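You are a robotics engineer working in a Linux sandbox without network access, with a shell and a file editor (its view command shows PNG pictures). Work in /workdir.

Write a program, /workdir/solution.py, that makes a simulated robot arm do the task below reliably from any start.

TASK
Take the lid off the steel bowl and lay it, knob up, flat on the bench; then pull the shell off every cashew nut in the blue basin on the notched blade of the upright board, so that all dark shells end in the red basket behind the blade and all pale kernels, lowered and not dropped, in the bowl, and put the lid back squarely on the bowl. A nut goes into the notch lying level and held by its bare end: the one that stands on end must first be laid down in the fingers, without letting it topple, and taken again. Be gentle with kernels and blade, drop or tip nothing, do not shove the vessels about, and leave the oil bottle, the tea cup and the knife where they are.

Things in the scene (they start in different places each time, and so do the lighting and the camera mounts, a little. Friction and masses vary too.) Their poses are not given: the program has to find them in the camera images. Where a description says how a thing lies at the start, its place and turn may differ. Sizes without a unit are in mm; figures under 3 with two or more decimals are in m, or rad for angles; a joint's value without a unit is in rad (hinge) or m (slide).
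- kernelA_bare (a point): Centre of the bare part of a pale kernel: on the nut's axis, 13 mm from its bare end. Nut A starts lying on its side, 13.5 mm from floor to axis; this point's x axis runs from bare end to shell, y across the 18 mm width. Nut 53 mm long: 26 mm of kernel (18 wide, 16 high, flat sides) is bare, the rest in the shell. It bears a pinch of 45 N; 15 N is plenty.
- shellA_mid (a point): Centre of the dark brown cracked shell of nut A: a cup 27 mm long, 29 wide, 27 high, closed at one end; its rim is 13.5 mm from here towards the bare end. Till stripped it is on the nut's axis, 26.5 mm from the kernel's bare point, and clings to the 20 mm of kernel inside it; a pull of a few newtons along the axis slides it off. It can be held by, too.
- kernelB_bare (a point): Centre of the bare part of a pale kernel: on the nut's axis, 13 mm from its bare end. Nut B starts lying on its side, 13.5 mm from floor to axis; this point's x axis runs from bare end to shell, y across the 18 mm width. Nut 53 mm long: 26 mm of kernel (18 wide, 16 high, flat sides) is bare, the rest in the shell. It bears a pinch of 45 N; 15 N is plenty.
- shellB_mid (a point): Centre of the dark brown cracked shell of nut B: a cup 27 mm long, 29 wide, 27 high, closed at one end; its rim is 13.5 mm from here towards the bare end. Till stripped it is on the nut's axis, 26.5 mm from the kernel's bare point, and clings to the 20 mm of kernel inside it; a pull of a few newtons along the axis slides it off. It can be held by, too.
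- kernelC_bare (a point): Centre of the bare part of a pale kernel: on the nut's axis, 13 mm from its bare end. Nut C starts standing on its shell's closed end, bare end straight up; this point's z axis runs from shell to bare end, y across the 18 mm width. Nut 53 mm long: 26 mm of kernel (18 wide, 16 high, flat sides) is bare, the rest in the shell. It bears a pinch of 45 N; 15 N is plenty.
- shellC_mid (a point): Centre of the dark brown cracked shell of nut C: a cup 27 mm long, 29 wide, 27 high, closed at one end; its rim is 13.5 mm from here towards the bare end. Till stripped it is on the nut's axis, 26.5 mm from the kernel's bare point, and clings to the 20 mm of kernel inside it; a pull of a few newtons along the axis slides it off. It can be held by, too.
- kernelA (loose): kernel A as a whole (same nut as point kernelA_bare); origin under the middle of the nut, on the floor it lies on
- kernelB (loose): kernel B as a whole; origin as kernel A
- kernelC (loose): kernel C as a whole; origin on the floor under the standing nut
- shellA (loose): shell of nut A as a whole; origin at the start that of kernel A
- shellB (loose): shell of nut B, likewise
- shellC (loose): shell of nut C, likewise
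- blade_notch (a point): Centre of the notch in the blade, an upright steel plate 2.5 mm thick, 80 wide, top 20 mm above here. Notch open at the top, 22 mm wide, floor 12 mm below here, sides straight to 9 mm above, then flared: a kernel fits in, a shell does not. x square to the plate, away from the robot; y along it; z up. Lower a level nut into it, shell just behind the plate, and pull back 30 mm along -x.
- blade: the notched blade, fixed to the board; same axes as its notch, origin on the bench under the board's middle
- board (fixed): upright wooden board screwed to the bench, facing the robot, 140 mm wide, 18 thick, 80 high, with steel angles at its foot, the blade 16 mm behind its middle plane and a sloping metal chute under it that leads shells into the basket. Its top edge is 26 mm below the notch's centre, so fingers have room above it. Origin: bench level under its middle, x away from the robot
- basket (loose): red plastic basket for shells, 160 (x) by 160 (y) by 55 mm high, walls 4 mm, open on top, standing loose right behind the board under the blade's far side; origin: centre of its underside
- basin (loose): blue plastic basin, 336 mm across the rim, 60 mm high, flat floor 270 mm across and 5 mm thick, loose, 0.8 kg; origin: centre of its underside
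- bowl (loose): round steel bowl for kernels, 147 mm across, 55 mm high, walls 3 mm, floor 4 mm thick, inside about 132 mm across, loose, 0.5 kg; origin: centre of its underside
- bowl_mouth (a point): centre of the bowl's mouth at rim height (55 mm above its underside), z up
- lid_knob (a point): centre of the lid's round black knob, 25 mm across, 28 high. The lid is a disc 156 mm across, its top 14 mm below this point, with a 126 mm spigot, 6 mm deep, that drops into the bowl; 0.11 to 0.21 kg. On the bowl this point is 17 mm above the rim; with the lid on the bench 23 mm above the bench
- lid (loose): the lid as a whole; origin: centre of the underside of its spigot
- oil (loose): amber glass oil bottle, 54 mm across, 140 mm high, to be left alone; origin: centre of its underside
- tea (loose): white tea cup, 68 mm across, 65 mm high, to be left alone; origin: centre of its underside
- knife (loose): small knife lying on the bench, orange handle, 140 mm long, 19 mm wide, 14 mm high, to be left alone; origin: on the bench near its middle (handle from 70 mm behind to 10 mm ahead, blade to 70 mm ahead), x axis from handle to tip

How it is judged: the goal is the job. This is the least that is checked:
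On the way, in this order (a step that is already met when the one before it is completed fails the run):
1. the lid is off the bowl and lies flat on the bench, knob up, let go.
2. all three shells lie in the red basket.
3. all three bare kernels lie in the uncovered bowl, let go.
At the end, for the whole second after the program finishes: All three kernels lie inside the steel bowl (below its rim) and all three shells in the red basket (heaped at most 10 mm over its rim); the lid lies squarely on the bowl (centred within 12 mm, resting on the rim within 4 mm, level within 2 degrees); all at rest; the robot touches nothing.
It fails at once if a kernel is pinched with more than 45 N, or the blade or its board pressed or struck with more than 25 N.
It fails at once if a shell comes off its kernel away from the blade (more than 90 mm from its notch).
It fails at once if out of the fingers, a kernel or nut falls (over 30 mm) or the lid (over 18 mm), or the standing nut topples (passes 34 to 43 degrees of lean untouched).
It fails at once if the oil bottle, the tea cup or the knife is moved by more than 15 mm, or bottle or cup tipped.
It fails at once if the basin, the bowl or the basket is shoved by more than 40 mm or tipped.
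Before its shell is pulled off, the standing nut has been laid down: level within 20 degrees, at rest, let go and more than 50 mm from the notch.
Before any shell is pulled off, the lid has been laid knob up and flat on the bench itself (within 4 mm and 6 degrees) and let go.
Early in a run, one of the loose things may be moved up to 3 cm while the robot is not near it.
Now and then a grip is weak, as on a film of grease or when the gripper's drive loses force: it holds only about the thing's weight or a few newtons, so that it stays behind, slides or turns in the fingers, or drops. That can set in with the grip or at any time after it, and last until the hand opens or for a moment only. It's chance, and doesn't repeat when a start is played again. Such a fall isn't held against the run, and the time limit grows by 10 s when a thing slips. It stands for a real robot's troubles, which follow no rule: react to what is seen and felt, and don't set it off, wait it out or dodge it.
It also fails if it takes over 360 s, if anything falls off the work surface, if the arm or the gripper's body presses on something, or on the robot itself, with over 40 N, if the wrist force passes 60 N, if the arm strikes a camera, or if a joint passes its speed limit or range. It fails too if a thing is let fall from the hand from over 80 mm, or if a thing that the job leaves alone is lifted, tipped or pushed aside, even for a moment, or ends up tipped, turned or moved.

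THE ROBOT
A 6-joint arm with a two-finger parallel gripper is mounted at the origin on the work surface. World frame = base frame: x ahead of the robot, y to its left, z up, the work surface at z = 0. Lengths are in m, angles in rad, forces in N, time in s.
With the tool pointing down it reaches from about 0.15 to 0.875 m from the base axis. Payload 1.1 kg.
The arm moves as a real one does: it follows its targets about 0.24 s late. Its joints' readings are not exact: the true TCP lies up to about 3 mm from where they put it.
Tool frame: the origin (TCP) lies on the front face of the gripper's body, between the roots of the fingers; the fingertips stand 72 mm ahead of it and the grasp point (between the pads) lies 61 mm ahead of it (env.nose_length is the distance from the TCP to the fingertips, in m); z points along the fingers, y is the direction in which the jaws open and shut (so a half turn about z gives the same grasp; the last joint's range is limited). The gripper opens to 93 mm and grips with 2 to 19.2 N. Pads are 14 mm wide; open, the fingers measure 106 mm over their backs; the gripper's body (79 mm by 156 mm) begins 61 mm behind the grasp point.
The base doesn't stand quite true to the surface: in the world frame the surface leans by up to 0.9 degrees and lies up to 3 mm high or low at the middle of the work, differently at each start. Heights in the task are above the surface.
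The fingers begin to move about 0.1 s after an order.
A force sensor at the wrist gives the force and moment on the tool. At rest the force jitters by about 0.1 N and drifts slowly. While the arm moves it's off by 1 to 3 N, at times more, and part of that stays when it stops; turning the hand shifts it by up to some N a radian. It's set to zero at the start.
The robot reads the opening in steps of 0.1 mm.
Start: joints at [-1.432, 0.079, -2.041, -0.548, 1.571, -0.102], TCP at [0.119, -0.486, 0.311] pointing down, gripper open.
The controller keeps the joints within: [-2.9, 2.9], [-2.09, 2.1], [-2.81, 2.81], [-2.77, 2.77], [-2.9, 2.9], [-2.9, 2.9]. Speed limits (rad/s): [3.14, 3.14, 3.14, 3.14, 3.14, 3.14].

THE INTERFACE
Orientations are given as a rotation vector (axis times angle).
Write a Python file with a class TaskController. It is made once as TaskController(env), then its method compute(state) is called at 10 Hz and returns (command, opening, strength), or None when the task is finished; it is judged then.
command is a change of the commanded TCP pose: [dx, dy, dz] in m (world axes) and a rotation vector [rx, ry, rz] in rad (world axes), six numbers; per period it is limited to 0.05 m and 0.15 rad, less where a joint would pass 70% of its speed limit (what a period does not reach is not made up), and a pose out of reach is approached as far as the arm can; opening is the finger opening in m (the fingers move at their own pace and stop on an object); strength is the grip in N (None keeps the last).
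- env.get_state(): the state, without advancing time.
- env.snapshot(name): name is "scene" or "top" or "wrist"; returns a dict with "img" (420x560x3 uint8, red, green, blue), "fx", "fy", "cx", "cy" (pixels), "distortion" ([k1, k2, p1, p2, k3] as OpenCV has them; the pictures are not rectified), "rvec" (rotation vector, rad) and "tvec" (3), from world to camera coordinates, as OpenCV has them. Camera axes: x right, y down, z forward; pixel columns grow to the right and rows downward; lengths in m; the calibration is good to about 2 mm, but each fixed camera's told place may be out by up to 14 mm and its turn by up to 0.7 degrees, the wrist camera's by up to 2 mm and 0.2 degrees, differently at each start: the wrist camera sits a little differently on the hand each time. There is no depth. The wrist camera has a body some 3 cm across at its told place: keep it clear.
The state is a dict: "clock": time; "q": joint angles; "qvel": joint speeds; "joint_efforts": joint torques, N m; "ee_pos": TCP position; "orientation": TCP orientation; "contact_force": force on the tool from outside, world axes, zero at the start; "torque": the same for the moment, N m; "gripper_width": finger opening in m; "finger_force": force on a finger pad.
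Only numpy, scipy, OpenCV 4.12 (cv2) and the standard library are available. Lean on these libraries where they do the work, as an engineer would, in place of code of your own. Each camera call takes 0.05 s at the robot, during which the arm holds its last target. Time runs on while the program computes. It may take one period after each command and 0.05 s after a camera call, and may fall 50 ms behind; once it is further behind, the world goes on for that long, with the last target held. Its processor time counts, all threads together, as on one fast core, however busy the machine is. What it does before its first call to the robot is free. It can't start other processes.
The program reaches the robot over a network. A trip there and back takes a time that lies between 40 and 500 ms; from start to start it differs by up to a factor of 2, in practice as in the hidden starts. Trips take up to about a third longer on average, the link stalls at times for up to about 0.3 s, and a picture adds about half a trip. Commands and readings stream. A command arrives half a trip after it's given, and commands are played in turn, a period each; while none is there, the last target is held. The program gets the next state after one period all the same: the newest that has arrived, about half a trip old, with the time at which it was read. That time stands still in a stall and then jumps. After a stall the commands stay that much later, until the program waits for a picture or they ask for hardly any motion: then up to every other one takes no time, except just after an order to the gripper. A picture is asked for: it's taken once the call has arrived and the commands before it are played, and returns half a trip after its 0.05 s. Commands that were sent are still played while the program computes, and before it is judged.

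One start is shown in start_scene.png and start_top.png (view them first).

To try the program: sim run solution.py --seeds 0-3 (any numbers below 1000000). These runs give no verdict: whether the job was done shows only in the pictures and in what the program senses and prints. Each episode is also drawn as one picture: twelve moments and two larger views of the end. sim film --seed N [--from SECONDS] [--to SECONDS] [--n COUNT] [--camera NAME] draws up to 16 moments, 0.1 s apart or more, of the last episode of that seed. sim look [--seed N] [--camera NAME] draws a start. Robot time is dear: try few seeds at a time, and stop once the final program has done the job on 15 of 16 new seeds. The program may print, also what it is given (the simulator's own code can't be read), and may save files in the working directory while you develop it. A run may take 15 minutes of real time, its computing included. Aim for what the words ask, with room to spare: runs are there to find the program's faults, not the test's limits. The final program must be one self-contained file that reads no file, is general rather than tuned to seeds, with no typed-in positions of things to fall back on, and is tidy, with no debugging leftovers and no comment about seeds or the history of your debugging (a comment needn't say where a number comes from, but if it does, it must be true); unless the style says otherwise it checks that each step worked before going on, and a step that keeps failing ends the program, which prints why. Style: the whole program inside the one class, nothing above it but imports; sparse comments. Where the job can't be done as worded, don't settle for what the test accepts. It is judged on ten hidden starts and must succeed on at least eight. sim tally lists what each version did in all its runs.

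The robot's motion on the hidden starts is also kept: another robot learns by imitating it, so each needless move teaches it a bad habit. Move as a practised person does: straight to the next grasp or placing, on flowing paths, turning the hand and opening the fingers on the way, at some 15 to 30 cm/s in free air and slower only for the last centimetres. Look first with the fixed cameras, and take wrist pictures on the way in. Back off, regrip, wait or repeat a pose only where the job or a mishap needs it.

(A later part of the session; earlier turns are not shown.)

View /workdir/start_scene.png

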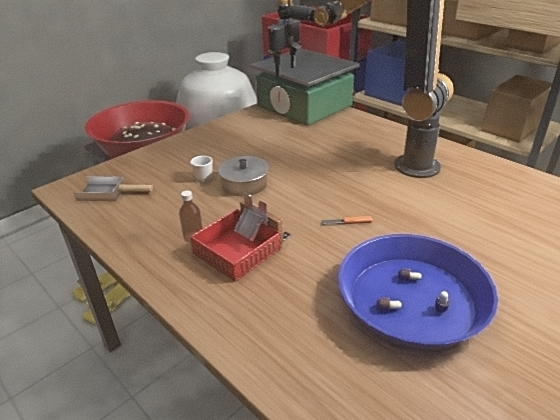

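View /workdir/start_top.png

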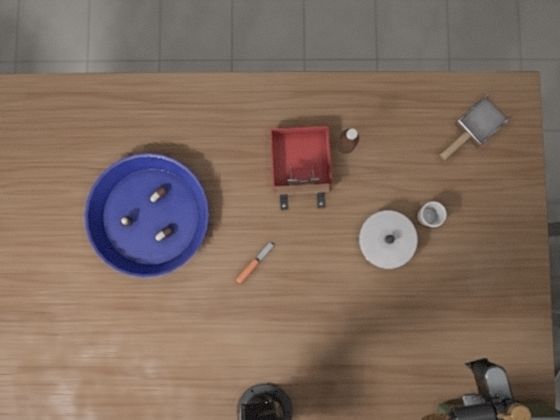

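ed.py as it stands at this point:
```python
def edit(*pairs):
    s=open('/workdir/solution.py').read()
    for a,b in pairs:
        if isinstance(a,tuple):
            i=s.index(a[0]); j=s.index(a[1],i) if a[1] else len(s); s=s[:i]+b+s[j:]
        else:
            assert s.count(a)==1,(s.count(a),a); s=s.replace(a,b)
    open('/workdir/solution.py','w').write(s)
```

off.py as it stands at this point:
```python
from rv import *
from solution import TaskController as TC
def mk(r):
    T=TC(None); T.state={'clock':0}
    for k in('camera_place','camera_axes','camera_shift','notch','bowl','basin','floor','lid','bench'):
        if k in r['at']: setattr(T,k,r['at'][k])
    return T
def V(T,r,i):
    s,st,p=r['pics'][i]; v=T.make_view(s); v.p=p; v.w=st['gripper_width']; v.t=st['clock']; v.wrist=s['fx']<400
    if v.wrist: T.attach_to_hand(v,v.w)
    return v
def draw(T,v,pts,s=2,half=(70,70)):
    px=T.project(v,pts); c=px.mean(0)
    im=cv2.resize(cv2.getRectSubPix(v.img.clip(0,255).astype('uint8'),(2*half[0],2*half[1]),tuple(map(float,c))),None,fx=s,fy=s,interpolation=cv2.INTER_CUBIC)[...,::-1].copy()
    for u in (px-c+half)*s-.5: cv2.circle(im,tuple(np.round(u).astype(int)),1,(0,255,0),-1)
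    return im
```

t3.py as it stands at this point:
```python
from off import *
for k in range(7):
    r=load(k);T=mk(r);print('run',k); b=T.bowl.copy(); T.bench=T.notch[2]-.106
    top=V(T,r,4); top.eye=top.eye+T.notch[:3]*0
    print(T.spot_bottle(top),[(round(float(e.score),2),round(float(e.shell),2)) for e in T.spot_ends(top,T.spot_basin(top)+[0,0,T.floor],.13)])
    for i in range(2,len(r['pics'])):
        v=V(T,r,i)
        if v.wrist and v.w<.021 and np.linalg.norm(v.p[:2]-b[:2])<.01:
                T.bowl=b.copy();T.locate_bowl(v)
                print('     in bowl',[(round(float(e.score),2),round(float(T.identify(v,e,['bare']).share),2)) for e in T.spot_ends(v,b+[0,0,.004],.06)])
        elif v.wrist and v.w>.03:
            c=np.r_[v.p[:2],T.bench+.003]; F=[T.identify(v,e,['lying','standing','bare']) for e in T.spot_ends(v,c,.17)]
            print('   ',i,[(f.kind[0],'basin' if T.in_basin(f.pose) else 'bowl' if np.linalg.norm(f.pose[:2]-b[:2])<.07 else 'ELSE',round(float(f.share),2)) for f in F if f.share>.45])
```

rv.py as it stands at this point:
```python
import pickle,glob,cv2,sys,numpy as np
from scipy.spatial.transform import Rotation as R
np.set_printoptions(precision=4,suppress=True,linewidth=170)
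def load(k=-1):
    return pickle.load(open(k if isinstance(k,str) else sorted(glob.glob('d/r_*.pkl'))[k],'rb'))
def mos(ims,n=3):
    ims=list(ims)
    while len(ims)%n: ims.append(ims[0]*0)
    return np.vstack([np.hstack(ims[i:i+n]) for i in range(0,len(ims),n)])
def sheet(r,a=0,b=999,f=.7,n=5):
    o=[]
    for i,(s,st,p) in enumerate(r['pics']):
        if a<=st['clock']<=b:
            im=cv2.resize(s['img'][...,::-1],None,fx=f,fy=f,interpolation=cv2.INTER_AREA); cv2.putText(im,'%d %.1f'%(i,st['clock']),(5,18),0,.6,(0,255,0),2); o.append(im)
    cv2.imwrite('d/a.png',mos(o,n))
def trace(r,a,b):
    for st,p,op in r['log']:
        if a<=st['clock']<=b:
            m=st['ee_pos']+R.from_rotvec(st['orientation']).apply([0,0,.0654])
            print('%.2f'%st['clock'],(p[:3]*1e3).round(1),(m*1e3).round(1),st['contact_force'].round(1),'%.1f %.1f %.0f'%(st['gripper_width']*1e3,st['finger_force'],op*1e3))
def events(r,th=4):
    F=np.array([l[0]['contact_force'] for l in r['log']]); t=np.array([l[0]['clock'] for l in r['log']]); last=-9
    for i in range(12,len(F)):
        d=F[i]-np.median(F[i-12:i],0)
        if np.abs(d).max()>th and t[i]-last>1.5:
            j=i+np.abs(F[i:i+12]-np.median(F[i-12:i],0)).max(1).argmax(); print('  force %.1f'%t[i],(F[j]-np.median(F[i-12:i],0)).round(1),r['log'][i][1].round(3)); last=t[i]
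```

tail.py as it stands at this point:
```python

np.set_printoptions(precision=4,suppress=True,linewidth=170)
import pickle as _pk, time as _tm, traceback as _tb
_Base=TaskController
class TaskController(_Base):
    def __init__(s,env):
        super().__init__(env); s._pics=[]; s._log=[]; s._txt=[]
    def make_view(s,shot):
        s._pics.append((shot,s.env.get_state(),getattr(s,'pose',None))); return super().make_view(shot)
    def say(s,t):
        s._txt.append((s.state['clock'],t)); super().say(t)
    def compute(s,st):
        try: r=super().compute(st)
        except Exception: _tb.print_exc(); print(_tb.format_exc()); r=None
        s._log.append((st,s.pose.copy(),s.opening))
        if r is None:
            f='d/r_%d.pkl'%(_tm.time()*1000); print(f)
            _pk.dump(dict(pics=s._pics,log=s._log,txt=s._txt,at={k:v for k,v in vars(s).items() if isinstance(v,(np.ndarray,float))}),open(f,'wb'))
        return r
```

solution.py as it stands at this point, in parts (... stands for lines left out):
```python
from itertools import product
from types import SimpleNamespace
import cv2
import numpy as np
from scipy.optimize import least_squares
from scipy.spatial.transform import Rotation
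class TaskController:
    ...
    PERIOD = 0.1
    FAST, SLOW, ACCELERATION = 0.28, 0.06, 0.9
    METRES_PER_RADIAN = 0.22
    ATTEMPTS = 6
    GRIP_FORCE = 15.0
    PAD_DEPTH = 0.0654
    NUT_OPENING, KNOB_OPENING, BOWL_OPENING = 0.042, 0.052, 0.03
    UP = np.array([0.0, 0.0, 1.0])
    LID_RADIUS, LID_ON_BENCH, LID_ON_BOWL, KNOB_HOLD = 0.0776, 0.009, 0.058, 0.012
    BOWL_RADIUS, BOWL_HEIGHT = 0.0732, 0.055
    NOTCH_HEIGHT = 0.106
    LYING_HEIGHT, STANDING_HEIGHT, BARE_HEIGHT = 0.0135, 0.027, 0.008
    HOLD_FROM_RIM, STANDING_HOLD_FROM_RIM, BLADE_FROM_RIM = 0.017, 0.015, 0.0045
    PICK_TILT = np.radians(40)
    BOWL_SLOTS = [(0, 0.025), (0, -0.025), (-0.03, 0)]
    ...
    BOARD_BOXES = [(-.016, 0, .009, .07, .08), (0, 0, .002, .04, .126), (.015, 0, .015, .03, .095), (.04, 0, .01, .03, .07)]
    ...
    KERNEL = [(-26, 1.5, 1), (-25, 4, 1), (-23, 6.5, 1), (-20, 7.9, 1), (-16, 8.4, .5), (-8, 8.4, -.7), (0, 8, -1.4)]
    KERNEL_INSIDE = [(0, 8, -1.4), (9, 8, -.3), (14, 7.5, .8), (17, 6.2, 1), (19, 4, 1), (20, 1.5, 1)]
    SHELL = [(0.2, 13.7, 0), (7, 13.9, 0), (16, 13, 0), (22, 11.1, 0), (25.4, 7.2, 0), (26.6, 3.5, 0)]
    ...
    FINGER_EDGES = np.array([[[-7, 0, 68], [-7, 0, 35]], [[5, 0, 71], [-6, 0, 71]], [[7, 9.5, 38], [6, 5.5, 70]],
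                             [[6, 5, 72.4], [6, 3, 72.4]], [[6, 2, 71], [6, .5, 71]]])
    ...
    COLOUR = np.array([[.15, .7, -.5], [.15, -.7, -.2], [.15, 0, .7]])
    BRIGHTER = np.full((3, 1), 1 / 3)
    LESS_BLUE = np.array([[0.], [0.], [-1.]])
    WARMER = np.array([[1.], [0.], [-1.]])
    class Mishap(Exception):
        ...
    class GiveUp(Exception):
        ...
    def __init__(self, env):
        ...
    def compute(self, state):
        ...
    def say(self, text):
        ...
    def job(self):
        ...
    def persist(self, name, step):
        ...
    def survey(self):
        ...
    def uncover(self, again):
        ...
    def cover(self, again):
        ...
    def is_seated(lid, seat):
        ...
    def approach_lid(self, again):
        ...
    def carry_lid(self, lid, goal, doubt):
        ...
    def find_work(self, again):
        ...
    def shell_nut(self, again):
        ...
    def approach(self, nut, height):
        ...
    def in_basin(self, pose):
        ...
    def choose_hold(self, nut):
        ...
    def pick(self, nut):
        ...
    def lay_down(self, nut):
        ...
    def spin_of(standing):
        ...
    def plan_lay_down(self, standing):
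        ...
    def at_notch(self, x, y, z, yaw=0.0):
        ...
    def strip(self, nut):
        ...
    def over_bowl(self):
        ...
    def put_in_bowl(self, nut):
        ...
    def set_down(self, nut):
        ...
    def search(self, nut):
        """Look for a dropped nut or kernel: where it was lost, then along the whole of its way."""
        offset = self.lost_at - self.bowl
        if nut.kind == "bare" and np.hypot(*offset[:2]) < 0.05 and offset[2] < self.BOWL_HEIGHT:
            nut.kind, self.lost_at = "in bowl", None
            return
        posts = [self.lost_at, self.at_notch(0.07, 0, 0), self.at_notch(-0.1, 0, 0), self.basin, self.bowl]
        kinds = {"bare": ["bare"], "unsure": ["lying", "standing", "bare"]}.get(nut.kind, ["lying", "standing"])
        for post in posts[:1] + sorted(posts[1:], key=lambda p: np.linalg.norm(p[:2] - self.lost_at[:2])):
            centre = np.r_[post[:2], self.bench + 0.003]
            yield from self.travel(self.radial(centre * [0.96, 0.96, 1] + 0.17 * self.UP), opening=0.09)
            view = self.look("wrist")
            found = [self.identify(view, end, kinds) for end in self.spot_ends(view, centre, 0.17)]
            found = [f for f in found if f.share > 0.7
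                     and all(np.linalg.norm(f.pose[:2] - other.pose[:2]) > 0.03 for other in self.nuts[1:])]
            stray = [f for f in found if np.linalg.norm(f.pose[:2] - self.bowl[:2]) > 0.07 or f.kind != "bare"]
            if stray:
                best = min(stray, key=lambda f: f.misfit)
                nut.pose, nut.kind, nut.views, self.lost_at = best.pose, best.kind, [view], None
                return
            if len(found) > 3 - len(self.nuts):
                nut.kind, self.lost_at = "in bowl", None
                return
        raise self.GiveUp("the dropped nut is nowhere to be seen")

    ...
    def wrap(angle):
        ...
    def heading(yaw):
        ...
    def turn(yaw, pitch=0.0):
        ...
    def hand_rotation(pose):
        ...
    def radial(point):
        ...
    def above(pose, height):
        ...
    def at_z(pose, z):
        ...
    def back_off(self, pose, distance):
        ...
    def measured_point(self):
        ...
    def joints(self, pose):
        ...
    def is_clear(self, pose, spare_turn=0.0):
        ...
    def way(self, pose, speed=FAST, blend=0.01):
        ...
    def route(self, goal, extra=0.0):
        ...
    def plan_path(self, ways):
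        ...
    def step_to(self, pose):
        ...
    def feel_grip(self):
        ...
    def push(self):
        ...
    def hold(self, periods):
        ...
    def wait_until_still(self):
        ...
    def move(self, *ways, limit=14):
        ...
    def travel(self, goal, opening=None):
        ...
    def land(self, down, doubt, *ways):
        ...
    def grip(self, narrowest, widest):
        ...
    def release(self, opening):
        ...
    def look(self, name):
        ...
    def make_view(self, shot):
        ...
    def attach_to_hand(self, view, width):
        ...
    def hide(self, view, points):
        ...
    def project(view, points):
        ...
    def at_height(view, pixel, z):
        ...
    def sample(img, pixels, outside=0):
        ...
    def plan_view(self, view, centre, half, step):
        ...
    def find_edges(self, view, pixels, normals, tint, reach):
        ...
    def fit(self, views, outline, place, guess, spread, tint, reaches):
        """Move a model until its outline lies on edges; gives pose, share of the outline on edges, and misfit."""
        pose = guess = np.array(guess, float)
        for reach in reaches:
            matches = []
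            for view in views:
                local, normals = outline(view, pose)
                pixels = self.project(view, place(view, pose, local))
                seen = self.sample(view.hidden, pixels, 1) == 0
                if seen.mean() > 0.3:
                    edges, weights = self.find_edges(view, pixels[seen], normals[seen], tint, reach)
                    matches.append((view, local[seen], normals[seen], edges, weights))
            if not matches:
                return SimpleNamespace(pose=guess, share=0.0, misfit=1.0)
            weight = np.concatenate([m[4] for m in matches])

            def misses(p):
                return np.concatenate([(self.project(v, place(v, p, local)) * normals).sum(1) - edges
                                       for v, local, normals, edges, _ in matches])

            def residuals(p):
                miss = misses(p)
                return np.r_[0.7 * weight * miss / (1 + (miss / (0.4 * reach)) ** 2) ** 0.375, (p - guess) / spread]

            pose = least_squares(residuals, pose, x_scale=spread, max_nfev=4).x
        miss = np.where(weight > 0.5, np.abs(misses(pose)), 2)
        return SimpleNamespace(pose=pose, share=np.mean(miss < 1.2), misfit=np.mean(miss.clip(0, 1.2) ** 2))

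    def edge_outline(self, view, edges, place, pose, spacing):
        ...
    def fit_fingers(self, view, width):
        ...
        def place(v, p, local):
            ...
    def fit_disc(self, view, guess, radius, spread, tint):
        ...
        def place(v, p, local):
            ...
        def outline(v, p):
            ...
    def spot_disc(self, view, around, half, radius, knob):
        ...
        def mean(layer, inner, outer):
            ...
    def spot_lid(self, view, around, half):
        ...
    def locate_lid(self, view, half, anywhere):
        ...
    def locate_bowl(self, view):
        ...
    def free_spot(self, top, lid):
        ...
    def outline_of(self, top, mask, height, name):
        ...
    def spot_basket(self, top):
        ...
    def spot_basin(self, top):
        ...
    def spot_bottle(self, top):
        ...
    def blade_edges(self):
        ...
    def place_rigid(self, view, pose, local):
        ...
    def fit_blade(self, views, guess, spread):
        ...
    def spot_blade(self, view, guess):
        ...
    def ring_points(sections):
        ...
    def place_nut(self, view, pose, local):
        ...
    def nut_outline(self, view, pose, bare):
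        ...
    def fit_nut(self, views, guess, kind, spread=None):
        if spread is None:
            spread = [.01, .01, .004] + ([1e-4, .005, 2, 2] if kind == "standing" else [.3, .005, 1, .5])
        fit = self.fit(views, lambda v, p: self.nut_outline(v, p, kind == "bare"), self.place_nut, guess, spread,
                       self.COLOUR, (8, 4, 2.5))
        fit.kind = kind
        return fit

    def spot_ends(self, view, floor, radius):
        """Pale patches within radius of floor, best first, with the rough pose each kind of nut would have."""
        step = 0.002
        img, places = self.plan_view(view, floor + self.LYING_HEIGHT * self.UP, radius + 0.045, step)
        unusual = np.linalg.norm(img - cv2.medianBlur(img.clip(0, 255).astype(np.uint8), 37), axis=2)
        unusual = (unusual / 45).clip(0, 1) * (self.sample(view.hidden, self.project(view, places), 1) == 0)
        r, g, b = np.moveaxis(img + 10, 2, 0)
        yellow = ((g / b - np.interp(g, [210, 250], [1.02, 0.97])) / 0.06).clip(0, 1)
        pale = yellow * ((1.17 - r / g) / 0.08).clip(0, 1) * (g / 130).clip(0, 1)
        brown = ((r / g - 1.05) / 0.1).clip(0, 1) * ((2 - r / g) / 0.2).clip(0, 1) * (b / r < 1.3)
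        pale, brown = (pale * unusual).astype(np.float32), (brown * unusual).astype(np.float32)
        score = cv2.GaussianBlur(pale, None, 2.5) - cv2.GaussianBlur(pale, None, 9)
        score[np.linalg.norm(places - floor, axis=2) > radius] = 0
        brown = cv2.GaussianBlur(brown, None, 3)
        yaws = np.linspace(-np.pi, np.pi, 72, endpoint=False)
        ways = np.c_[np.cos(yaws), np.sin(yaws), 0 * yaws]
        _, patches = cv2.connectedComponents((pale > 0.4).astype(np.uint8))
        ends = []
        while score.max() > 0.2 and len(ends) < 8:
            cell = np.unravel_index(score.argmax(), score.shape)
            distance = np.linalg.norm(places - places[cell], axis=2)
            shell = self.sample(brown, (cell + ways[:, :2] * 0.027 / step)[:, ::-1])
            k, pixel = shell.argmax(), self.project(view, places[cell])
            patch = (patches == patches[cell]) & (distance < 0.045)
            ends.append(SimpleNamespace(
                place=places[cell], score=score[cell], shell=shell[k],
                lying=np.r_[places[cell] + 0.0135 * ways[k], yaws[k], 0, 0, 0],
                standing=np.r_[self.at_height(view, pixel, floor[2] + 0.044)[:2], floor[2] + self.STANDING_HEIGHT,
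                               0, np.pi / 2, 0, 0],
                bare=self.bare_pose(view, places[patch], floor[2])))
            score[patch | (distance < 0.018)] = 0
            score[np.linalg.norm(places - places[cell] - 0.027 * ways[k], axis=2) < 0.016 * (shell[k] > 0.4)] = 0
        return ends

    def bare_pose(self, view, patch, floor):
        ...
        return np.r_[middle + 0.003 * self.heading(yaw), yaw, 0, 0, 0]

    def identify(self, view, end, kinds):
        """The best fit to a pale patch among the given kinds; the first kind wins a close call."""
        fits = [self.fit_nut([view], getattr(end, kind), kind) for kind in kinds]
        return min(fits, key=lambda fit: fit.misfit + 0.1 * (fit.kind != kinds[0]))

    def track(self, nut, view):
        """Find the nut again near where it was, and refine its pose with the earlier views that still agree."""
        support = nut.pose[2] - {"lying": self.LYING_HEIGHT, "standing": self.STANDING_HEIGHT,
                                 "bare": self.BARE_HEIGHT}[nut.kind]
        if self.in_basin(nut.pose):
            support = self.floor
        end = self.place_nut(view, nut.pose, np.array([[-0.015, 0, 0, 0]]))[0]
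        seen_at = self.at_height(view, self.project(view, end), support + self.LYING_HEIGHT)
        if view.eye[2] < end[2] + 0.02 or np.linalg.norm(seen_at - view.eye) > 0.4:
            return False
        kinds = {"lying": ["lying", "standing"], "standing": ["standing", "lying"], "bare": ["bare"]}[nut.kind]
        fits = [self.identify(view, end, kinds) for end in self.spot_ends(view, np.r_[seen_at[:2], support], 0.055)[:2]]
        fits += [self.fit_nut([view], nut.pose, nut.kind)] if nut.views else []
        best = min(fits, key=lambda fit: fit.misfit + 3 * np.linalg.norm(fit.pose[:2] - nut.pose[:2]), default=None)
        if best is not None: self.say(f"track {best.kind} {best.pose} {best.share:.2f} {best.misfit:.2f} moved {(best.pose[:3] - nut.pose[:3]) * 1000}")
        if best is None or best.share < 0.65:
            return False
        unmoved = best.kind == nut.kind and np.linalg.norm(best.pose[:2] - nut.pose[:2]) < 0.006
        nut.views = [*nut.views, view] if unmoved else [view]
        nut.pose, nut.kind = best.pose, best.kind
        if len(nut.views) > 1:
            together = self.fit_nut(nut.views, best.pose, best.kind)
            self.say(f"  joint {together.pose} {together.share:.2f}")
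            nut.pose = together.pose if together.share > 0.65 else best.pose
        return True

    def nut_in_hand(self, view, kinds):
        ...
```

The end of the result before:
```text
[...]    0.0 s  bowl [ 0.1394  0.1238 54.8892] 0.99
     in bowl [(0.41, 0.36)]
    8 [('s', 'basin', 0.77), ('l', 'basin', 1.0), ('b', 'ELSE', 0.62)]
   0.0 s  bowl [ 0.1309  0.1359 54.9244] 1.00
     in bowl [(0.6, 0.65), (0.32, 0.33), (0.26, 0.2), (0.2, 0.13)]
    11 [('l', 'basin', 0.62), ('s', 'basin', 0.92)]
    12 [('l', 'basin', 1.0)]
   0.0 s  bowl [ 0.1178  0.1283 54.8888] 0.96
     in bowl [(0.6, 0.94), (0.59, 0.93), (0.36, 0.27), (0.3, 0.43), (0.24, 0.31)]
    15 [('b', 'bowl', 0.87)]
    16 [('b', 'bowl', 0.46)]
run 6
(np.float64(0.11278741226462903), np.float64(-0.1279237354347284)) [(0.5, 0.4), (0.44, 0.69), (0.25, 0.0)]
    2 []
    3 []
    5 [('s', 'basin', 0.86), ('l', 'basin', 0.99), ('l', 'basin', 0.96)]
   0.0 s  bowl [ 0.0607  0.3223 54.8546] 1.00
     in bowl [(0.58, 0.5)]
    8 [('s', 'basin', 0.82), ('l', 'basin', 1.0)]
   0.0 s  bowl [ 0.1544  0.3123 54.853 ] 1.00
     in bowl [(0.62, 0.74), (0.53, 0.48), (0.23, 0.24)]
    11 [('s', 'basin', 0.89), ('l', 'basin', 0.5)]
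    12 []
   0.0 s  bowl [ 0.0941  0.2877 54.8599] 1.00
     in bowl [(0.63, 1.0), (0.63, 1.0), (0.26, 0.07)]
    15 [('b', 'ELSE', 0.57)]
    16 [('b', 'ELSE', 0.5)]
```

```bash
cd /workdir; python3 - <<'E'
from ed import edit
edit(("def spot_ends(self, view, floor, radius):","def spot_ends(self, view, floor, radius, among_steel=False):"),
("np.interp(g, [210, 250], [1.02, 0.97])","np.interp(g, [210, 250], [1.02 if among_steel else 0.96, 0.96])"),
("self.spot_ends(view, centre, 0.17)]",'self.spot_ends(view, centre, 0.17, "bare" in kinds)]'),
('''        fits = [self.identify(view, end, kinds) for end in self.spot_ends(view, np.r_[seen_at[:2], support], 0.055)[:2]]
''','''        ends = self.spot_ends(view, np.r_[seen_at[:2], support], 0.055, nut.kind == "bare")
        fits = [self.identify(view, end, kinds) for end in ends[:2]]
'''))
E
cat > t3.py <<'E'
from off import *
out=[]
for k in range(7):
    r=load(k);T=mk(r); b=T.bowl.copy(); T.bench=T.notch[2]-.106
    for i in range(2,len(r['pics'])):
        v=V(T,r,i)
        if v.wrist:
            c=np.r_[v.p[:2],T.bench+.003]; F=[T.identify(v,e,['bare']) for e in T.spot_ends(v,c,.2,True)]
            for f in F:
              if f.share>.6:
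                pts=T.place_nut(v,f.pose,T.ring_points([(x,4.5,0) for x in(-18,-10,0,10)])); c=T.sample(v.img,T.project(v,pts)); y=c[:,1]/c[:,2]
                w='basin' if T.in_basin(f.pose) else 'bowl' if np.linalg.norm(f.pose[:2]-b[:2])<.07 else 'ELSE'
                if w!='bowl' or i==14: print(k,i,w,round(f.share,2),round(f.misfit,2),np.percentile(y,[20,50,80]),c.mean(0).round(),f.pose[[2,5,6]])
                if w!='bowl': out.append(draw(T,v,T.place_nut(v,f.pose,T.nut_outline(v,f.pose,True)[0]),1.5,(60,60)))
cv2.imwrite('d/a.png',mos(out,10))
E
python3 t3.py
```

View /workdir/d/a.png

```text
0 2 ELSE 0.85 0.38 [1.0579 1.0635 1.0671] [135. 131. 124.] [ 0.0132 -1.336   0.0395]
0 7 ELSE 0.74 0.47 [1.0117 1.0137 1.0151] [250. 241. 238.] [0.013  0.5598 0.0165]
0 8 basin 0.67 0.58 [1.0248 1.0609 1.1024] [179. 167. 155.] [ 0.0118  0.6145 -0.0398]
0 10 ELSE 0.71 0.51 [1.0114 1.0138 1.0147] [254. 245. 242.] [0.0129 0.5382 0.0171]
0 12 basin 0.65 0.63 [1.0327 1.0736 1.139 ] [167. 157. 143.] [ 0.0108  0.7355 -0.0349]
0 14 bowl 1.0 0.09 [1.2061 1.2135 1.2185] [221. 208. 172.] [ 0.0099 -0.9417  0.0429]
0 14 bowl 0.99 0.19 [1.2089 1.2155 1.2218] [215. 202. 166.] [ 0.01   -0.9253 -0.0064]
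0 14 ELSE 0.71 0.51 [1.0119 1.0135 1.0148] [254. 245. 242.] [0.013  0.5285 0.0087]
0 15 ELSE 0.7 0.68 [0.9965 0.9986 1.    ] [331. 329. 330.] [0.0103 0.0437 0.0456]
1 3 ELSE 0.76 0.52 [0.9961 0.9978 0.9998] [244. 243. 244.] [ 0.0079 -0.0342  0.0314]
1 3 ELSE 0.65 0.64 [1.0887 1.1536 1.262 ] [247. 207. 178.] [ 0.0081 -0.2994  0.0055]
1 5 basin 0.61 0.73 [0.9531 0.9854 1.0069] [213. 197. 199.] [ 0.0087 -0.3718 -0.0472]
1 5 basin 0.73 0.68 [1.0041 1.0139 1.0211] [215. 190. 187.] [ 0.0067 -0.2619 -0.0741]
1 8 basin 0.72 0.69 [1.0082 1.0273 1.043 ] [205. 184. 179.] [ 0.0086 -0.3635 -0.076 ]
1 12 basin 0.64 0.64 [0.9807 1.0403 1.1084] [193. 183. 173.] [ 0.0071 -0.6611 -0.1035]
1 13 ELSE 0.75 0.51 [0.9978 1.     1.0079] [240. 237. 236.] [ 0.0078  0.6108 -0.0635]
1 14 bowl 0.96 0.27 [1.157  1.1695 1.1775] [229. 221. 189.] [ 0.006  -0.8579  0.0557]
1 14 bowl 0.9 0.28 [1.1318 1.1475 1.1676] [235. 227. 198.] [ 0.0083 -0.8621  0.0403]
2 5 basin 0.75 0.55 [1.0041 1.0262 1.0615] [207. 193. 187.] [ 0.0105  0.3856 -0.0663]
2 5 basin 0.67 0.65 [0.8524 1.0073 1.1638] [179. 176. 177.] [ 0.013   1.0177 -0.1769]
2 5 basin 0.65 0.64 [1.01   1.0449 1.0917] [234. 228. 219.] [0.0128 1.4903 0.1056]
2 8 basin 0.73 0.68 [1.0098 1.1152 1.16  ] [214. 191. 178.] [ 0.0126 -0.3769 -0.0694]
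2 14 bowl 1.0 0.13 [1.0519 1.0827 1.1424] [243. 240. 220.] [ 0.0107 -0.7906 -0.0324]
2 14 bowl 1.0 0.15 [1.0378 1.0597 1.1017] [246. 244. 228.] [ 0.0089 -0.9853 -0.0279]
2 16 ELSE 0.62 0.72 [1.0109 1.0139 1.0158] [176. 171. 169.] [0.0127 1.3088 0.0251]
3 2 ELSE 0.63 0.68 [1.0742 1.0831 1.0904] [189. 167. 154.] [0.0147 0.876  0.1472]
3 3 ELSE 0.69 0.68 [1.0665 1.0781 1.0865] [227. 207. 192.] [ 0.0144 -0.58   -0.0961]
3 3 ELSE 0.75 0.51 [1.0729 1.0953 1.1161] [219. 195. 179.] [ 0.0149 -0.0396  0.0106]
3 8 basin 0.67 0.72 [1.0415 1.0575 1.1026] [194. 174. 163.] [ 0.0129 -0.7321 -0.0629]
3 8 basin 0.64 0.74 [1.0104 1.0539 1.1105] [224. 216. 205.] [ 0.0129  0.4153 -0.0491]
3 13 ELSE 0.76 0.54 [1.0521 1.0622 1.0795] [244. 233. 218.] [0.0133 0.7171 0.0981]
3 14 bowl 0.9 0.34 [1.1919 1.1964 1.2006] [205. 192. 161.] [ 0.0134 -0.5562  0.033 ]
3 14 bowl 0.97 0.2 [1.189  1.193  1.1986] [202. 190. 159.] [ 0.0123 -0.797   0.0389]
4 2 ELSE 0.83 0.35 [nan nan nan] [116. 110. 104.] [ 0.009  -1.2731  0.0412]
4 5 basin 0.69 0.69 [1.0123 1.0352 1.0775] [219. 209. 200.] [ 0.0133 -0.4428  0.0122]
4 6 basin 0.73 0.46 [1.0189 1.0495 1.0686] [196. 185. 178.] [ 0.0091  0.7331 -0.1686]
4 7 ELSE 0.8 0.42 [nan nan nan] [149. 143. 136.] [ 0.0089 -1.4792  0.0164]
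4 9 ELSE 0.61 0.66 [1.1069 1.1203 1.1446] [233. 206. 184.] [ 0.0089 -0.2234 -0.0086]
4 10 ELSE 0.82 0.38 [nan nan nan] [146. 140. 133.] [ 0.0092 -1.492   0.0208]
4 11 basin 0.65 0.82 [1.0659 1.0865 1.109 ] [240. 235. 217.] [0.0232 0.8834 0.1349]
4 12 basin 0.72 0.65 [1.0429 1.1148 1.1933] [169. 152. 135.] [ 0.009   0.031  -0.0148]
4 14 bowl 1.0 0.13 [1.1195 1.1475 1.1948] [234. 226. 197.] [ 0.0062 -0.8713 -0.0217]
4 14 ELSE 0.82 0.4 [nan nan nan] [148. 142. 135.] [ 0.0091 -1.4903  0.018 ]
5 3 ELSE 0.84 0.39 [0.9988 1.     1.    ] [248. 247. 247.] [ 0.013  -0.1468  0.0405]
5 5 basin 0.72 0.62 [1.     1.0212 1.0479] [198. 182. 179.] [ 0.0136 -0.0189 -0.0235]
5 8 ELSE 0.62 0.65 [nan nan nan] [188. 164. 137.] [ 0.0127 -0.9257 -0.1201]
5 9 ELSE 0.89 0.41 [0.9985 1.     1.0012] [215. 213. 213.] [ 0.0095  0.3923 -0.0747]
5 9 ELSE 0.88 0.34 [1.0868 1.1827 1.3887] [218. 174. 149.] [ 0.0107 -0.8312  0.1454]
5 11 basin 0.65 0.77 [1.0075 1.0321 1.0525] [243. 240. 233.] [ 0.0126 -1.0731 -0.2447]
5 13 ELSE 0.76 0.46 [1.1451 1.1784 1.273 ] [245. 198. 167.] [ 0.0122 -0.3866  0.074 ]
5 14 bowl 0.93 0.28 [1.2083 1.2124 1.2167] [224. 208. 172.] [ 0.0104 -0.4747  0.024 ]
5 14 bowl 0.93 0.35 [1.2071 1.2121 1.2168] [217. 202. 167.] [ 0.013  -1.6177  0.0172]
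6 5 basin 0.63 0.71 [1.0082 1.0345 1.0557] [198. 181. 176.] [ 0.0121 -0.4176 -0.0337]
6 5 basin 0.6 0.75 [1.0081 1.026  1.1152] [233. 223. 214.] [ 0.0092 -0.788   0.1057]
6 8 basin 0.77 0.65 [1.0301 1.086  1.147 ] [201. 182. 170.] [ 0.0102 -0.2153 -0.0821]
6 14 bowl 1.0 0.11 [1.1337 1.1513 1.175 ] [238. 231. 201.] [ 0.0049 -0.9741 -0.001 ]
6 14 bowl 1.0 0.08 [1.1389 1.1643 1.1984] [234. 226. 194.] [ 0.0079 -0.9734 -0.016 ]
6 14 ELSE 0.74 0.6 [1.0939 1.1045 1.123 ] [216. 189. 171.] [ 0.0075 -0.1216  0.0131]
/workdir/t3.py:11: RuntimeWarning: invalid value encountered in divide
  pts=T.place_nut(v,f.pose,T.ring_points([(x,4.5,0) for x in(-18,-10,0,10)])); c=T.sample(v.img,T.project(v,pts)); y=c[:,1]/c[:,2]
```

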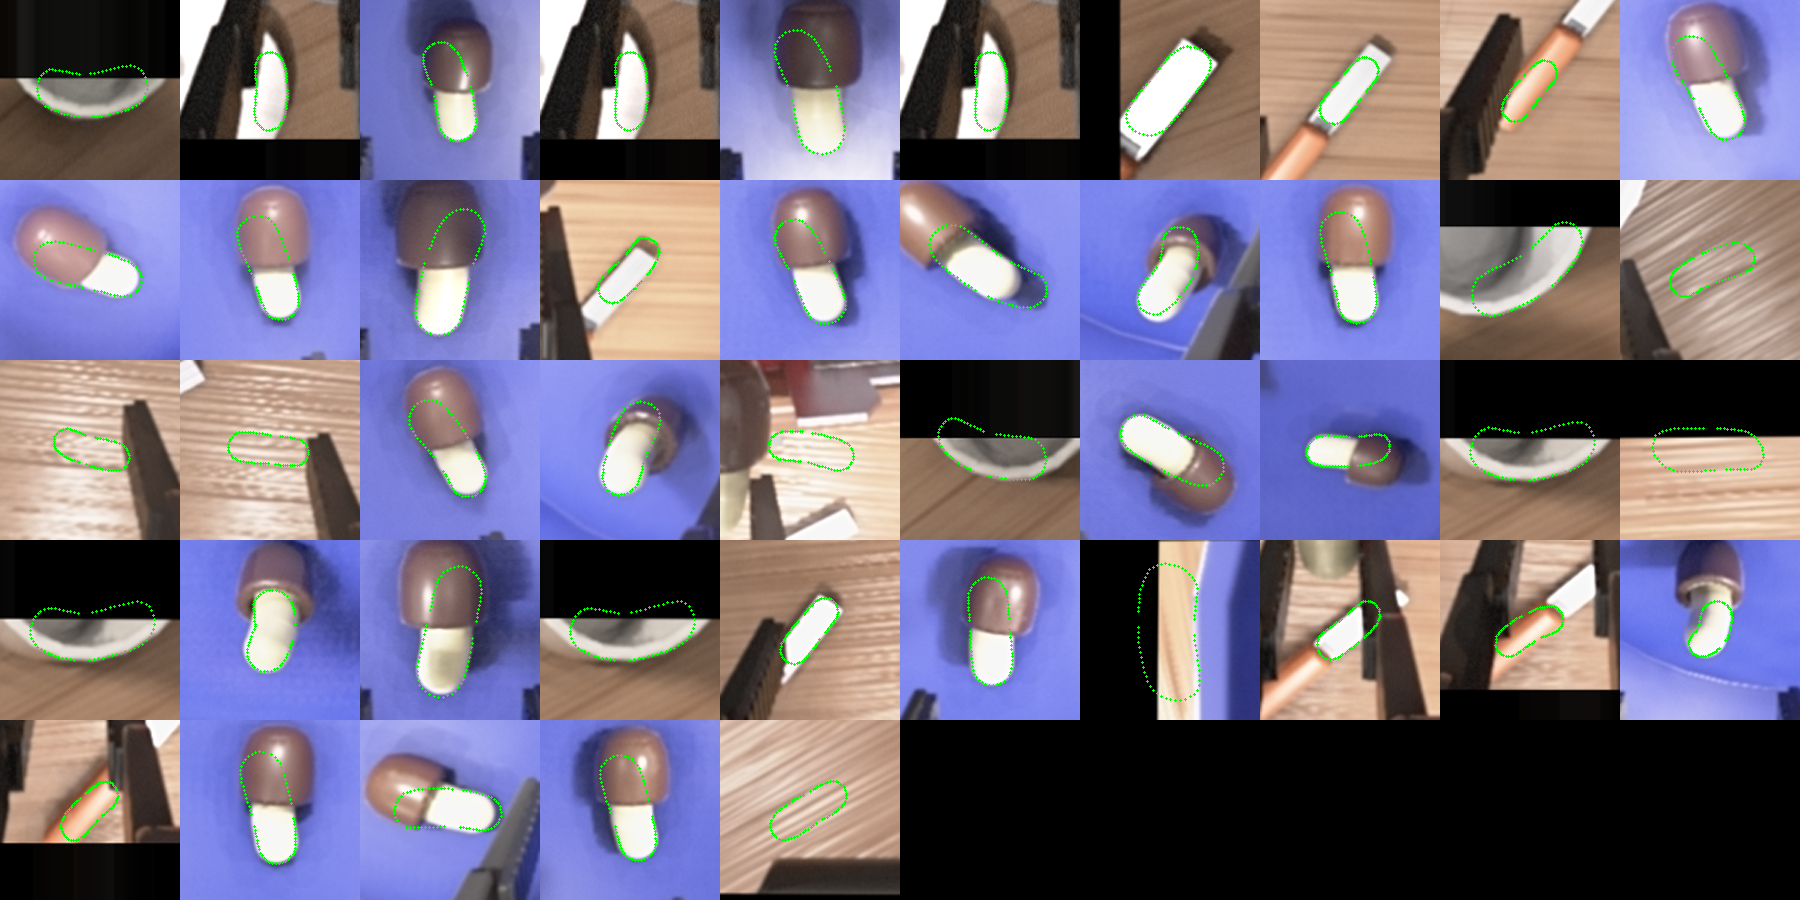

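```bash
cd /workdir; python3 - <<'E'
from ed import edit
edit(("return SimpleNamespace(pose=guess, share=0.0, misfit=1.0)","return SimpleNamespace(pose=guess, share=0.0, misfit=2.0, seen=0.0)"),
("misfit=np.mean(miss.clip(0, 1.2) ** 2))","misfit=np.mean(miss.clip(0, 1.2) ** 2),\n                               seen=seen.mean())"),
("if f.share > 0.7\n","if f.share > 0.7 and f.seen > 0.7\n"),
('''        return min(fits, key=lambda fit: fit.misfit + 0.1''','''        for fit in fits:
            if fit.kind == "bare" and not self.is_yellowish(view, fit.pose):
                fit.share, fit.misfit = 0.0, 2.0
        return min(fits, key=lambda fit: fit.misfit + 0.1'''),
("    def track(self",'''    def is_yellowish(self, view, pose):
        """Tells a bare kernel from the knife and from glare, which have much the same outline."""
        inner = self.place_nut(view, pose, self.ring_points([(x, 6, 0) for x in (-16, -6, 4, 11)]))
        r, g, b = self.sample(view.img, self.project(view, inner)).mean(0)
        return g - b > 1.4 * (r - g) + 3

    def track(self'''))
E
python3 - <<'E'
s=open('/workdir/tail.py').read()
s=s.replace("        s._log.append(","""        if r is not None and s.held is not None:
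            if s.held is not getattr(s,'_h',None): s._h=s.held; s._n=getattr(s,'_n',0)+1; s._k=0
            s._k+=1
            for n,cond in INJECT:
                if n==s._n and not getattr(s,'_done',0)==n and cond(s): s._done=n; s._open=4; s.say('INJECT %s'%s.pose)
        if r is not None and getattr(s,'_open',0)>0: s._open-=1; r=(r[0],s.state['gripper_width']*0+0.034,r[2]); s._mask=9
        s._log.append(""")
s=s.replace("        try: r=super()","""        if getattr(s,'_mask',0)>0:
            s._mask-=1
            if s.held is not None: st=dict(st,finger_force=15.)
        try: r=super()""")
open('/workdir/tail.py','w').write(s)
E
cat > dev.sh <<'E'
cd /workdir; cat solution.py tail.py > dev.py; echo "INJECT=[$2]" >> dev.py; sim run dev.py --seeds $1
E
sh dev.sh 7-10 | grep -v -e joint\ -e bowl
```

```text
grep: bowl: No such file or directory
```

```bash
cd /workdir; cat > show.py <<'E'
from rv import *
import sys
for k in range(-int(sys.argv[1]),0):
    r=load(k); print('==',sorted(glob.glob('d/r_*.pkl'))[k])
    for t,x in r['txt']:
        if len(sys.argv)<3 or not x.startswith(('track','  joint','bowl','lid','held','grip')): print('%5.1f'%t,x)
    events(r,6)
E
ls -t d/r_* | head -5; python3 show.py 4
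```

```text
d/r_1799225656070.pkl
d/r_1799225651250.pkl
d/r_1799225650739.pkl
d/r_1799225148991.pkl
d/r_1799225137536.pkl
== d/r_1799225148991.pkl
  2.7 lid [ 0.4692 -0.3293  0.0528] 0.98
  4.6 grip 0.0246 15.0 [ 0.4 -0.8  1.9]
 10.2 blade [ 0.543  -0.0158  0.106  -0.0034] 0.99
 13.5 nut [ 0.5598  0.3277  0.0211  1.9376  0.0003 -1.0522  0.1099] 0.99 guess [ 0.559  0.331  0.019  2.094  0.    -1.     0.   ]
 15.3 grip 0.0179 14.9 [ 0.4 -0.4  1.8]
 17.8 held [ 1.7 -0.   0.8] [ 0.03 -0.02 -0.56 -0.05] 0.91
 17.8 blade [ 0.5428 -0.0152  0.1047 -0.0049] 0.91
 28.2 nut [ 0.505   0.231   0.0193 -3.1684  0.0009 -1.1861  0.1963] 1.00 guess [ 0.502  0.229  0.019 -3.054  0.    -1.     0.   ]
 30.2 grip 0.0179 15.0 [ 0.4 -0.3  1.7]
 33.4 held [ 2.5  0.2 -1.6] [ 0.01 -0.04 -0.74 -0.04] 0.85
 33.4 blade [ 0.5428 -0.0152  0.1046 -0.0055] 0.90
 40.0 standing [ 0.4528  0.3141  0.0359 -0.      1.5704 -1.3813 -0.0595] 0.83
 40.0 standing [ 0.452   0.3128  0.0362  0.      1.5716 -0.6568  0.5944] 0.82
 40.0 standing [ 0.4522  0.3135  0.0356 -0.      1.5724 -1.0293  0.4327] spin 0.40
 43.0 standing [ 0.452   0.3132  0.0357  0.      1.5726 -0.7838  0.5587] spin 0.62 0.84
 44.9 grip 0.0179 8.4 [ 0.4 -0.6  1.1]
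 49.4 nut [ 0.4972  0.2869  0.0193 -3.0829  0.     -1.0114  0.002 ] 0.00 guess [ 0.524  0.249  0.023 -0.987  0.     0.     0.   ]
 56.3 grip 0.0005 0.0 [ 0.1 -0.6  1. ]
 59.7 held [-2.1  0.8 -0.3] [-0.03  0.01  0.    0.  ] 0.29
 59.7 blade [ 0.5428 -0.0152  0.1046 -0.0062] 0.91
 67.2 lid [ 0.2673 -0.3306  0.0045] 1.00
 68.9 grip 0.0246 15.0 [ 0.3 -0.8  1.9]
 73.0 lid [ 0.47   -0.3309  0.0528] 1.00
 73.0 done
  force 7.0 [-1.5  2.  12.3] [ 0.267 -0.329  0.015 -0.889  0.   ]
  force 8.5 [-0.3 -0.5 -6.1] [ 0.294 -0.291  0.113 -0.784  0.   ]
  force 69.2 [-1.   1.3  6.1] [ 0.267 -0.331  0.049 -0.889  0.   ]
  force 71.6 [-1.7  0.2  8.5] [ 0.469 -0.329  0.064 -0.612  0.   ]
== d/r_1799225650739.pkl
  2.5 lid [ 0.4693 -0.3283  0.0546 -0.0003  0.    ] 1.00
  4.4 grip 0.0246 15.0
  7.8 taking the lid off: ok
 10.0 finding the blade and the nuts: ok
 12.7 track standing [ 0.5155  0.2885  0.0378  0.      1.5704 -0.8635 -1.0167] 0.86 0.31 moved [ 9.2778 -0.8823  5.6417]
 12.7 track lying [ 0.4524  0.3804  0.0226  0.4687  0.0001 -0.8878  0.0693] 0.97 0.12 moved [ 3.9317 -9.2856  3.8954]
 14.7 grip 0.0179 15.0
 16.8 held lying 1.6 -2.3 0.4 0.02 -0.10 0.72
 20.7 held bare 2.0 -2.1 0.8 -0.00 -0.05 0.93
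 20.7 bowl [-0.0225  0.1487 54.7438] 0.96
 22.5 shelling a nut: ok
 27.2 track standing [ 0.5165  0.2866  0.0353  0.      1.5696  0.389  -1.2587] 0.84 0.42 moved [ 1.0763 -1.8761 -2.5539]
 27.2   joint [ 0.5155  0.289   0.0393  0.      1.5686 -0.2781 -1.0106] 0.83
 27.2 track lying [ 0.5635  0.3741  0.0235 -2.9564  0.0013 -0.9504  0.2932] 1.00 0.24 moved [11.7385 -5.3543  4.834 ]
 29.1 grip 0.0179 15.0
 32.9 held lying 2.3 -1.5 1.4 0.00 -0.09 0.83
 36.7 held bare 2.1 -1.4 1.2 0.00 -0.04 0.98
 36.7 bowl [-0.0204  0.1643 54.7488] 0.97
 38.4 shelling a nut: ok
 41.5 track standing [ 0.5155  0.2861  0.0377  0.      1.5696  0.3532 -1.1178] 0.91 0.19 moved [ 0.0235 -2.8726 -1.6168]
 41.5   joint [ 0.5155  0.2878  0.0372  0.      1.5689 -0.2615 -0.9895] 0.85
 43.4 grip 0.0183 14.7
 47.3 track lying [ 0.5177  0.3118  0.0228 -1.1335 -0.0006 -0.8984 -0.1524] 0.96 0.17 moved [ 1.1248 -1.8932 -0.7713]
 49.0 grip 0.0179 15.0
 51.1 held lying 1.7 -0.9 1.1 0.01 -0.05 0.94
 54.8 held bare 2.2 -1.5 1.2 -0.00 -0.03 0.95
 54.8 bowl [-0.0309  0.1492 54.7319] 0.99
 56.8 shelling a nut: ok
 58.1 lid [ 0.2702 -0.3343  0.0046  0.0001 -0.0003] 1.00
 60.0 grip 0.0246 15.0
 63.2 lid [ 0.4682 -0.3278  0.0546 -0.0001 -0.    ] 1.00
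 63.2 putting the lid on: ok
 63.2 done
  force 7.3 [-2.3  4.1 20.4] [ 0.269 -0.332  0.014 -0.89   0.   ]
== d/r_1799225651250.pkl
  2.6 lid [ 0.5336 -0.3653  0.0563  0.0007 -0.0003] 0.98
  4.3 grip 0.0246 15.0
  7.6 taking the lid off: ok
  9.7 finding the blade and the nuts: ok
 12.0 track lying [ 0.5704  0.25    0.016  -0.9026 -0.0001  0.0623 -0.0317] 0.63 0.64 moved [ 29.3979 -16.6147  -0.6   ]
 12.0 track standing [ 0.5237  0.1625  0.0316 -0.      1.5707 -1.066  -0.7789] 0.84 0.27 moved [ 0.6209 -0.8815  1.527 ]
 12.0 track lying [ 0.6339  0.1976  0.0184 -0.0801  0.0013 -0.9112  0.2322] 0.99 0.30 moved [-5.8392 -3.4511  1.8282]
 14.0 grip 0.0179 15.0
 15.7 held lying 0.9 0.3 0.9 0.02 0.01 0.89
 19.5 held bare 1.8 -1.3 1.0 -0.02 -0.00 0.96
 19.5 bowl [ 0.1346  0.1169 54.8111] 1.00
 21.2 shelling a nut: ok
 25.5 track standing [ 0.5254  0.1624  0.0346  0.      1.5711 -1.2454  0.6391] 0.97 0.12 moved [ 1.711  -0.0703  2.9712]
 25.5   joint [ 0.5254  0.1624  0.0346  0.      1.571  -1.1085  0.6144] 0.90
 25.5 track lying [ 0.5467  0.2619  0.0194  3.0502  0.0002 -0.9761  0.0942] 0.96 0.17 moved [ 5.6473 -4.6524  2.8102]
 27.2 grip 0.0179 15.0
 30.6 held lying 1.1 0.6 1.2 0.03 -0.02 0.91
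 34.5 held bare 1.3 -0.1 1.1 -0.03 0.01 0.96
 34.5 bowl [ 0.1413  0.113  54.7968] 0.99
 36.2 shelling a nut: ok
 39.2 track standing [ 0.5269  0.1622  0.0358  0.      1.5707 -0.8959  0.3555] 0.88 0.25 moved [ 1.5352 -0.1351  1.1511]
 39.2   joint [ 0.5256  0.1621  0.0347  0.      1.5705 -0.915   0.4458] 0.90
 41.1 grip 0.0180 15.0
 45.1 track lying [ 0.5637  0.2497  0.0186  1.6174 -0.0005 -0.8917 -0.0904] 1.00 0.12 moved [-0.2327  0.5281 -0.8524]
 46.7 grip 0.0179 14.9
 49.0 held lying 1.5 -1.1 0.9 0.02 -0.04 0.93
 52.8 held bare 1.7 -1.0 1.1 -0.02 0.00 0.93
 52.8 bowl [ 0.122   0.1114 54.8285] 0.99
 54.7 shelling a nut: ok
 56.1 lid [ 0.3344 -0.3712  0.0101  0.0004 -0.0011] 1.00
 57.9 grip 0.0246 15.0
 60.9 lid [ 0.5328 -0.3656  0.0564  0.001  -0.0006] 0.97
 60.9 putting the lid on: ok
 60.9 done
  force 6.9 [-1.7  3.  18.7] [ 0.334 -0.369  0.022 -0.836  0.   ]
== d/r_1799225656070.pkl
  2.7 lid [ 0.5107 -0.3646  0.057  -0.      0.0006] 1.00
  4.7 grip 0.0246 15.0
  8.0 taking the lid off: ok
 10.0 finding the blade and the nuts: ok
 12.4 track lying [ 0.4302  0.2255  0.0163  0.8188  0.0013 -0.9424  0.1293] 0.81 0.52 moved [-6.091  -7.9731 -0.1708]
 12.4 track standing [ 0.4832  0.3325  0.0321  0.      1.5709 -0.2603  0.8251] 0.98 0.09 moved [-1.6601 -2.9384  2.1051]
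 12.4 track lying [ 0.5439  0.2328  0.018   0.1024  0.0008 -0.9513  0.079 ] 1.00 0.10 moved [-7.1507 -5.5082  1.4869]
 14.5 grip 0.0179 15.0
 16.2 held lying 0.4 0.5 0.6 0.00 -0.01 0.87
 20.1 held bare 0.5 0.3 0.6 -0.01 -0.03 0.98
 20.1 bowl [-0.5918 -0.6489 55.1964] 0.99
 21.9 shelling a nut: ok
 25.0 track standing [ 0.4832  0.3325  0.0321  0.      1.5709 -0.2603  0.8251] 0.00 2.00 moved [0. 0. 0.]
 25.0 track lying [ 0.4314  0.2247  0.017   0.823   0.0029 -1.0931  0.3841] 0.99 0.24 moved [ 1.1652 -0.8004  0.6856]
 25.0   joint [ 0.4318  0.2251  0.018   0.8206  0.0049 -1.1557  0.4867] 0.91
 26.8 grip 0.0179 15.0
 28.8 held lying 0.6 0.3 0.7 0.01 0.01 0.85
 32.6 held bare 1.1 -0.4 0.8 -0.01 -0.01 0.98
 32.6 bowl [-0.5836 -0.6282 55.247 ] 0.97
 34.6 shelling a nut: ok
 38.5 track standing [ 0.4833  0.3357  0.0324  0.      1.5709 -0.2716  0.7268] 0.95 0.19 moved [0.1299 3.1853 0.3234]
 38.5   joint [ 0.4822  0.3336  0.0306  0.      1.5701 -0.3861  0.7067] 0.98
 40.5 grip 0.0181 14.9
 44.5 track lying [ 0.4795  0.3085  0.0166  1.7656 -0.0004 -0.8292 -0.0994] 1.00 0.13 moved [ 0.3232 -0.9747 -1.3682]
 46.2 grip 0.0179 15.0
 48.8 held lying 1.2 -0.2 1.0 0.02 -0.03 0.91
 52.8 held bare 1.6 -0.3 1.3 -0.01 -0.02 1.00
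 52.8 bowl [-0.5653 -0.6151 55.2695] 0.97
 54.7 shelling a nut: ok
 56.1 lid [ 0.3103 -0.3707  0.01    0.0002  0.0006] 1.00
 58.0 grip 0.0246 15.0
 61.1 lid [ 0.5104 -0.3657  0.058  -0.0001  0.0007] 1.00
 61.1 putting the lid on: ok
 61.1 done
  force 7.4 [-1.5  2.4 16.5] [ 0.311 -0.369  0.021 -0.871  0.   ]
```

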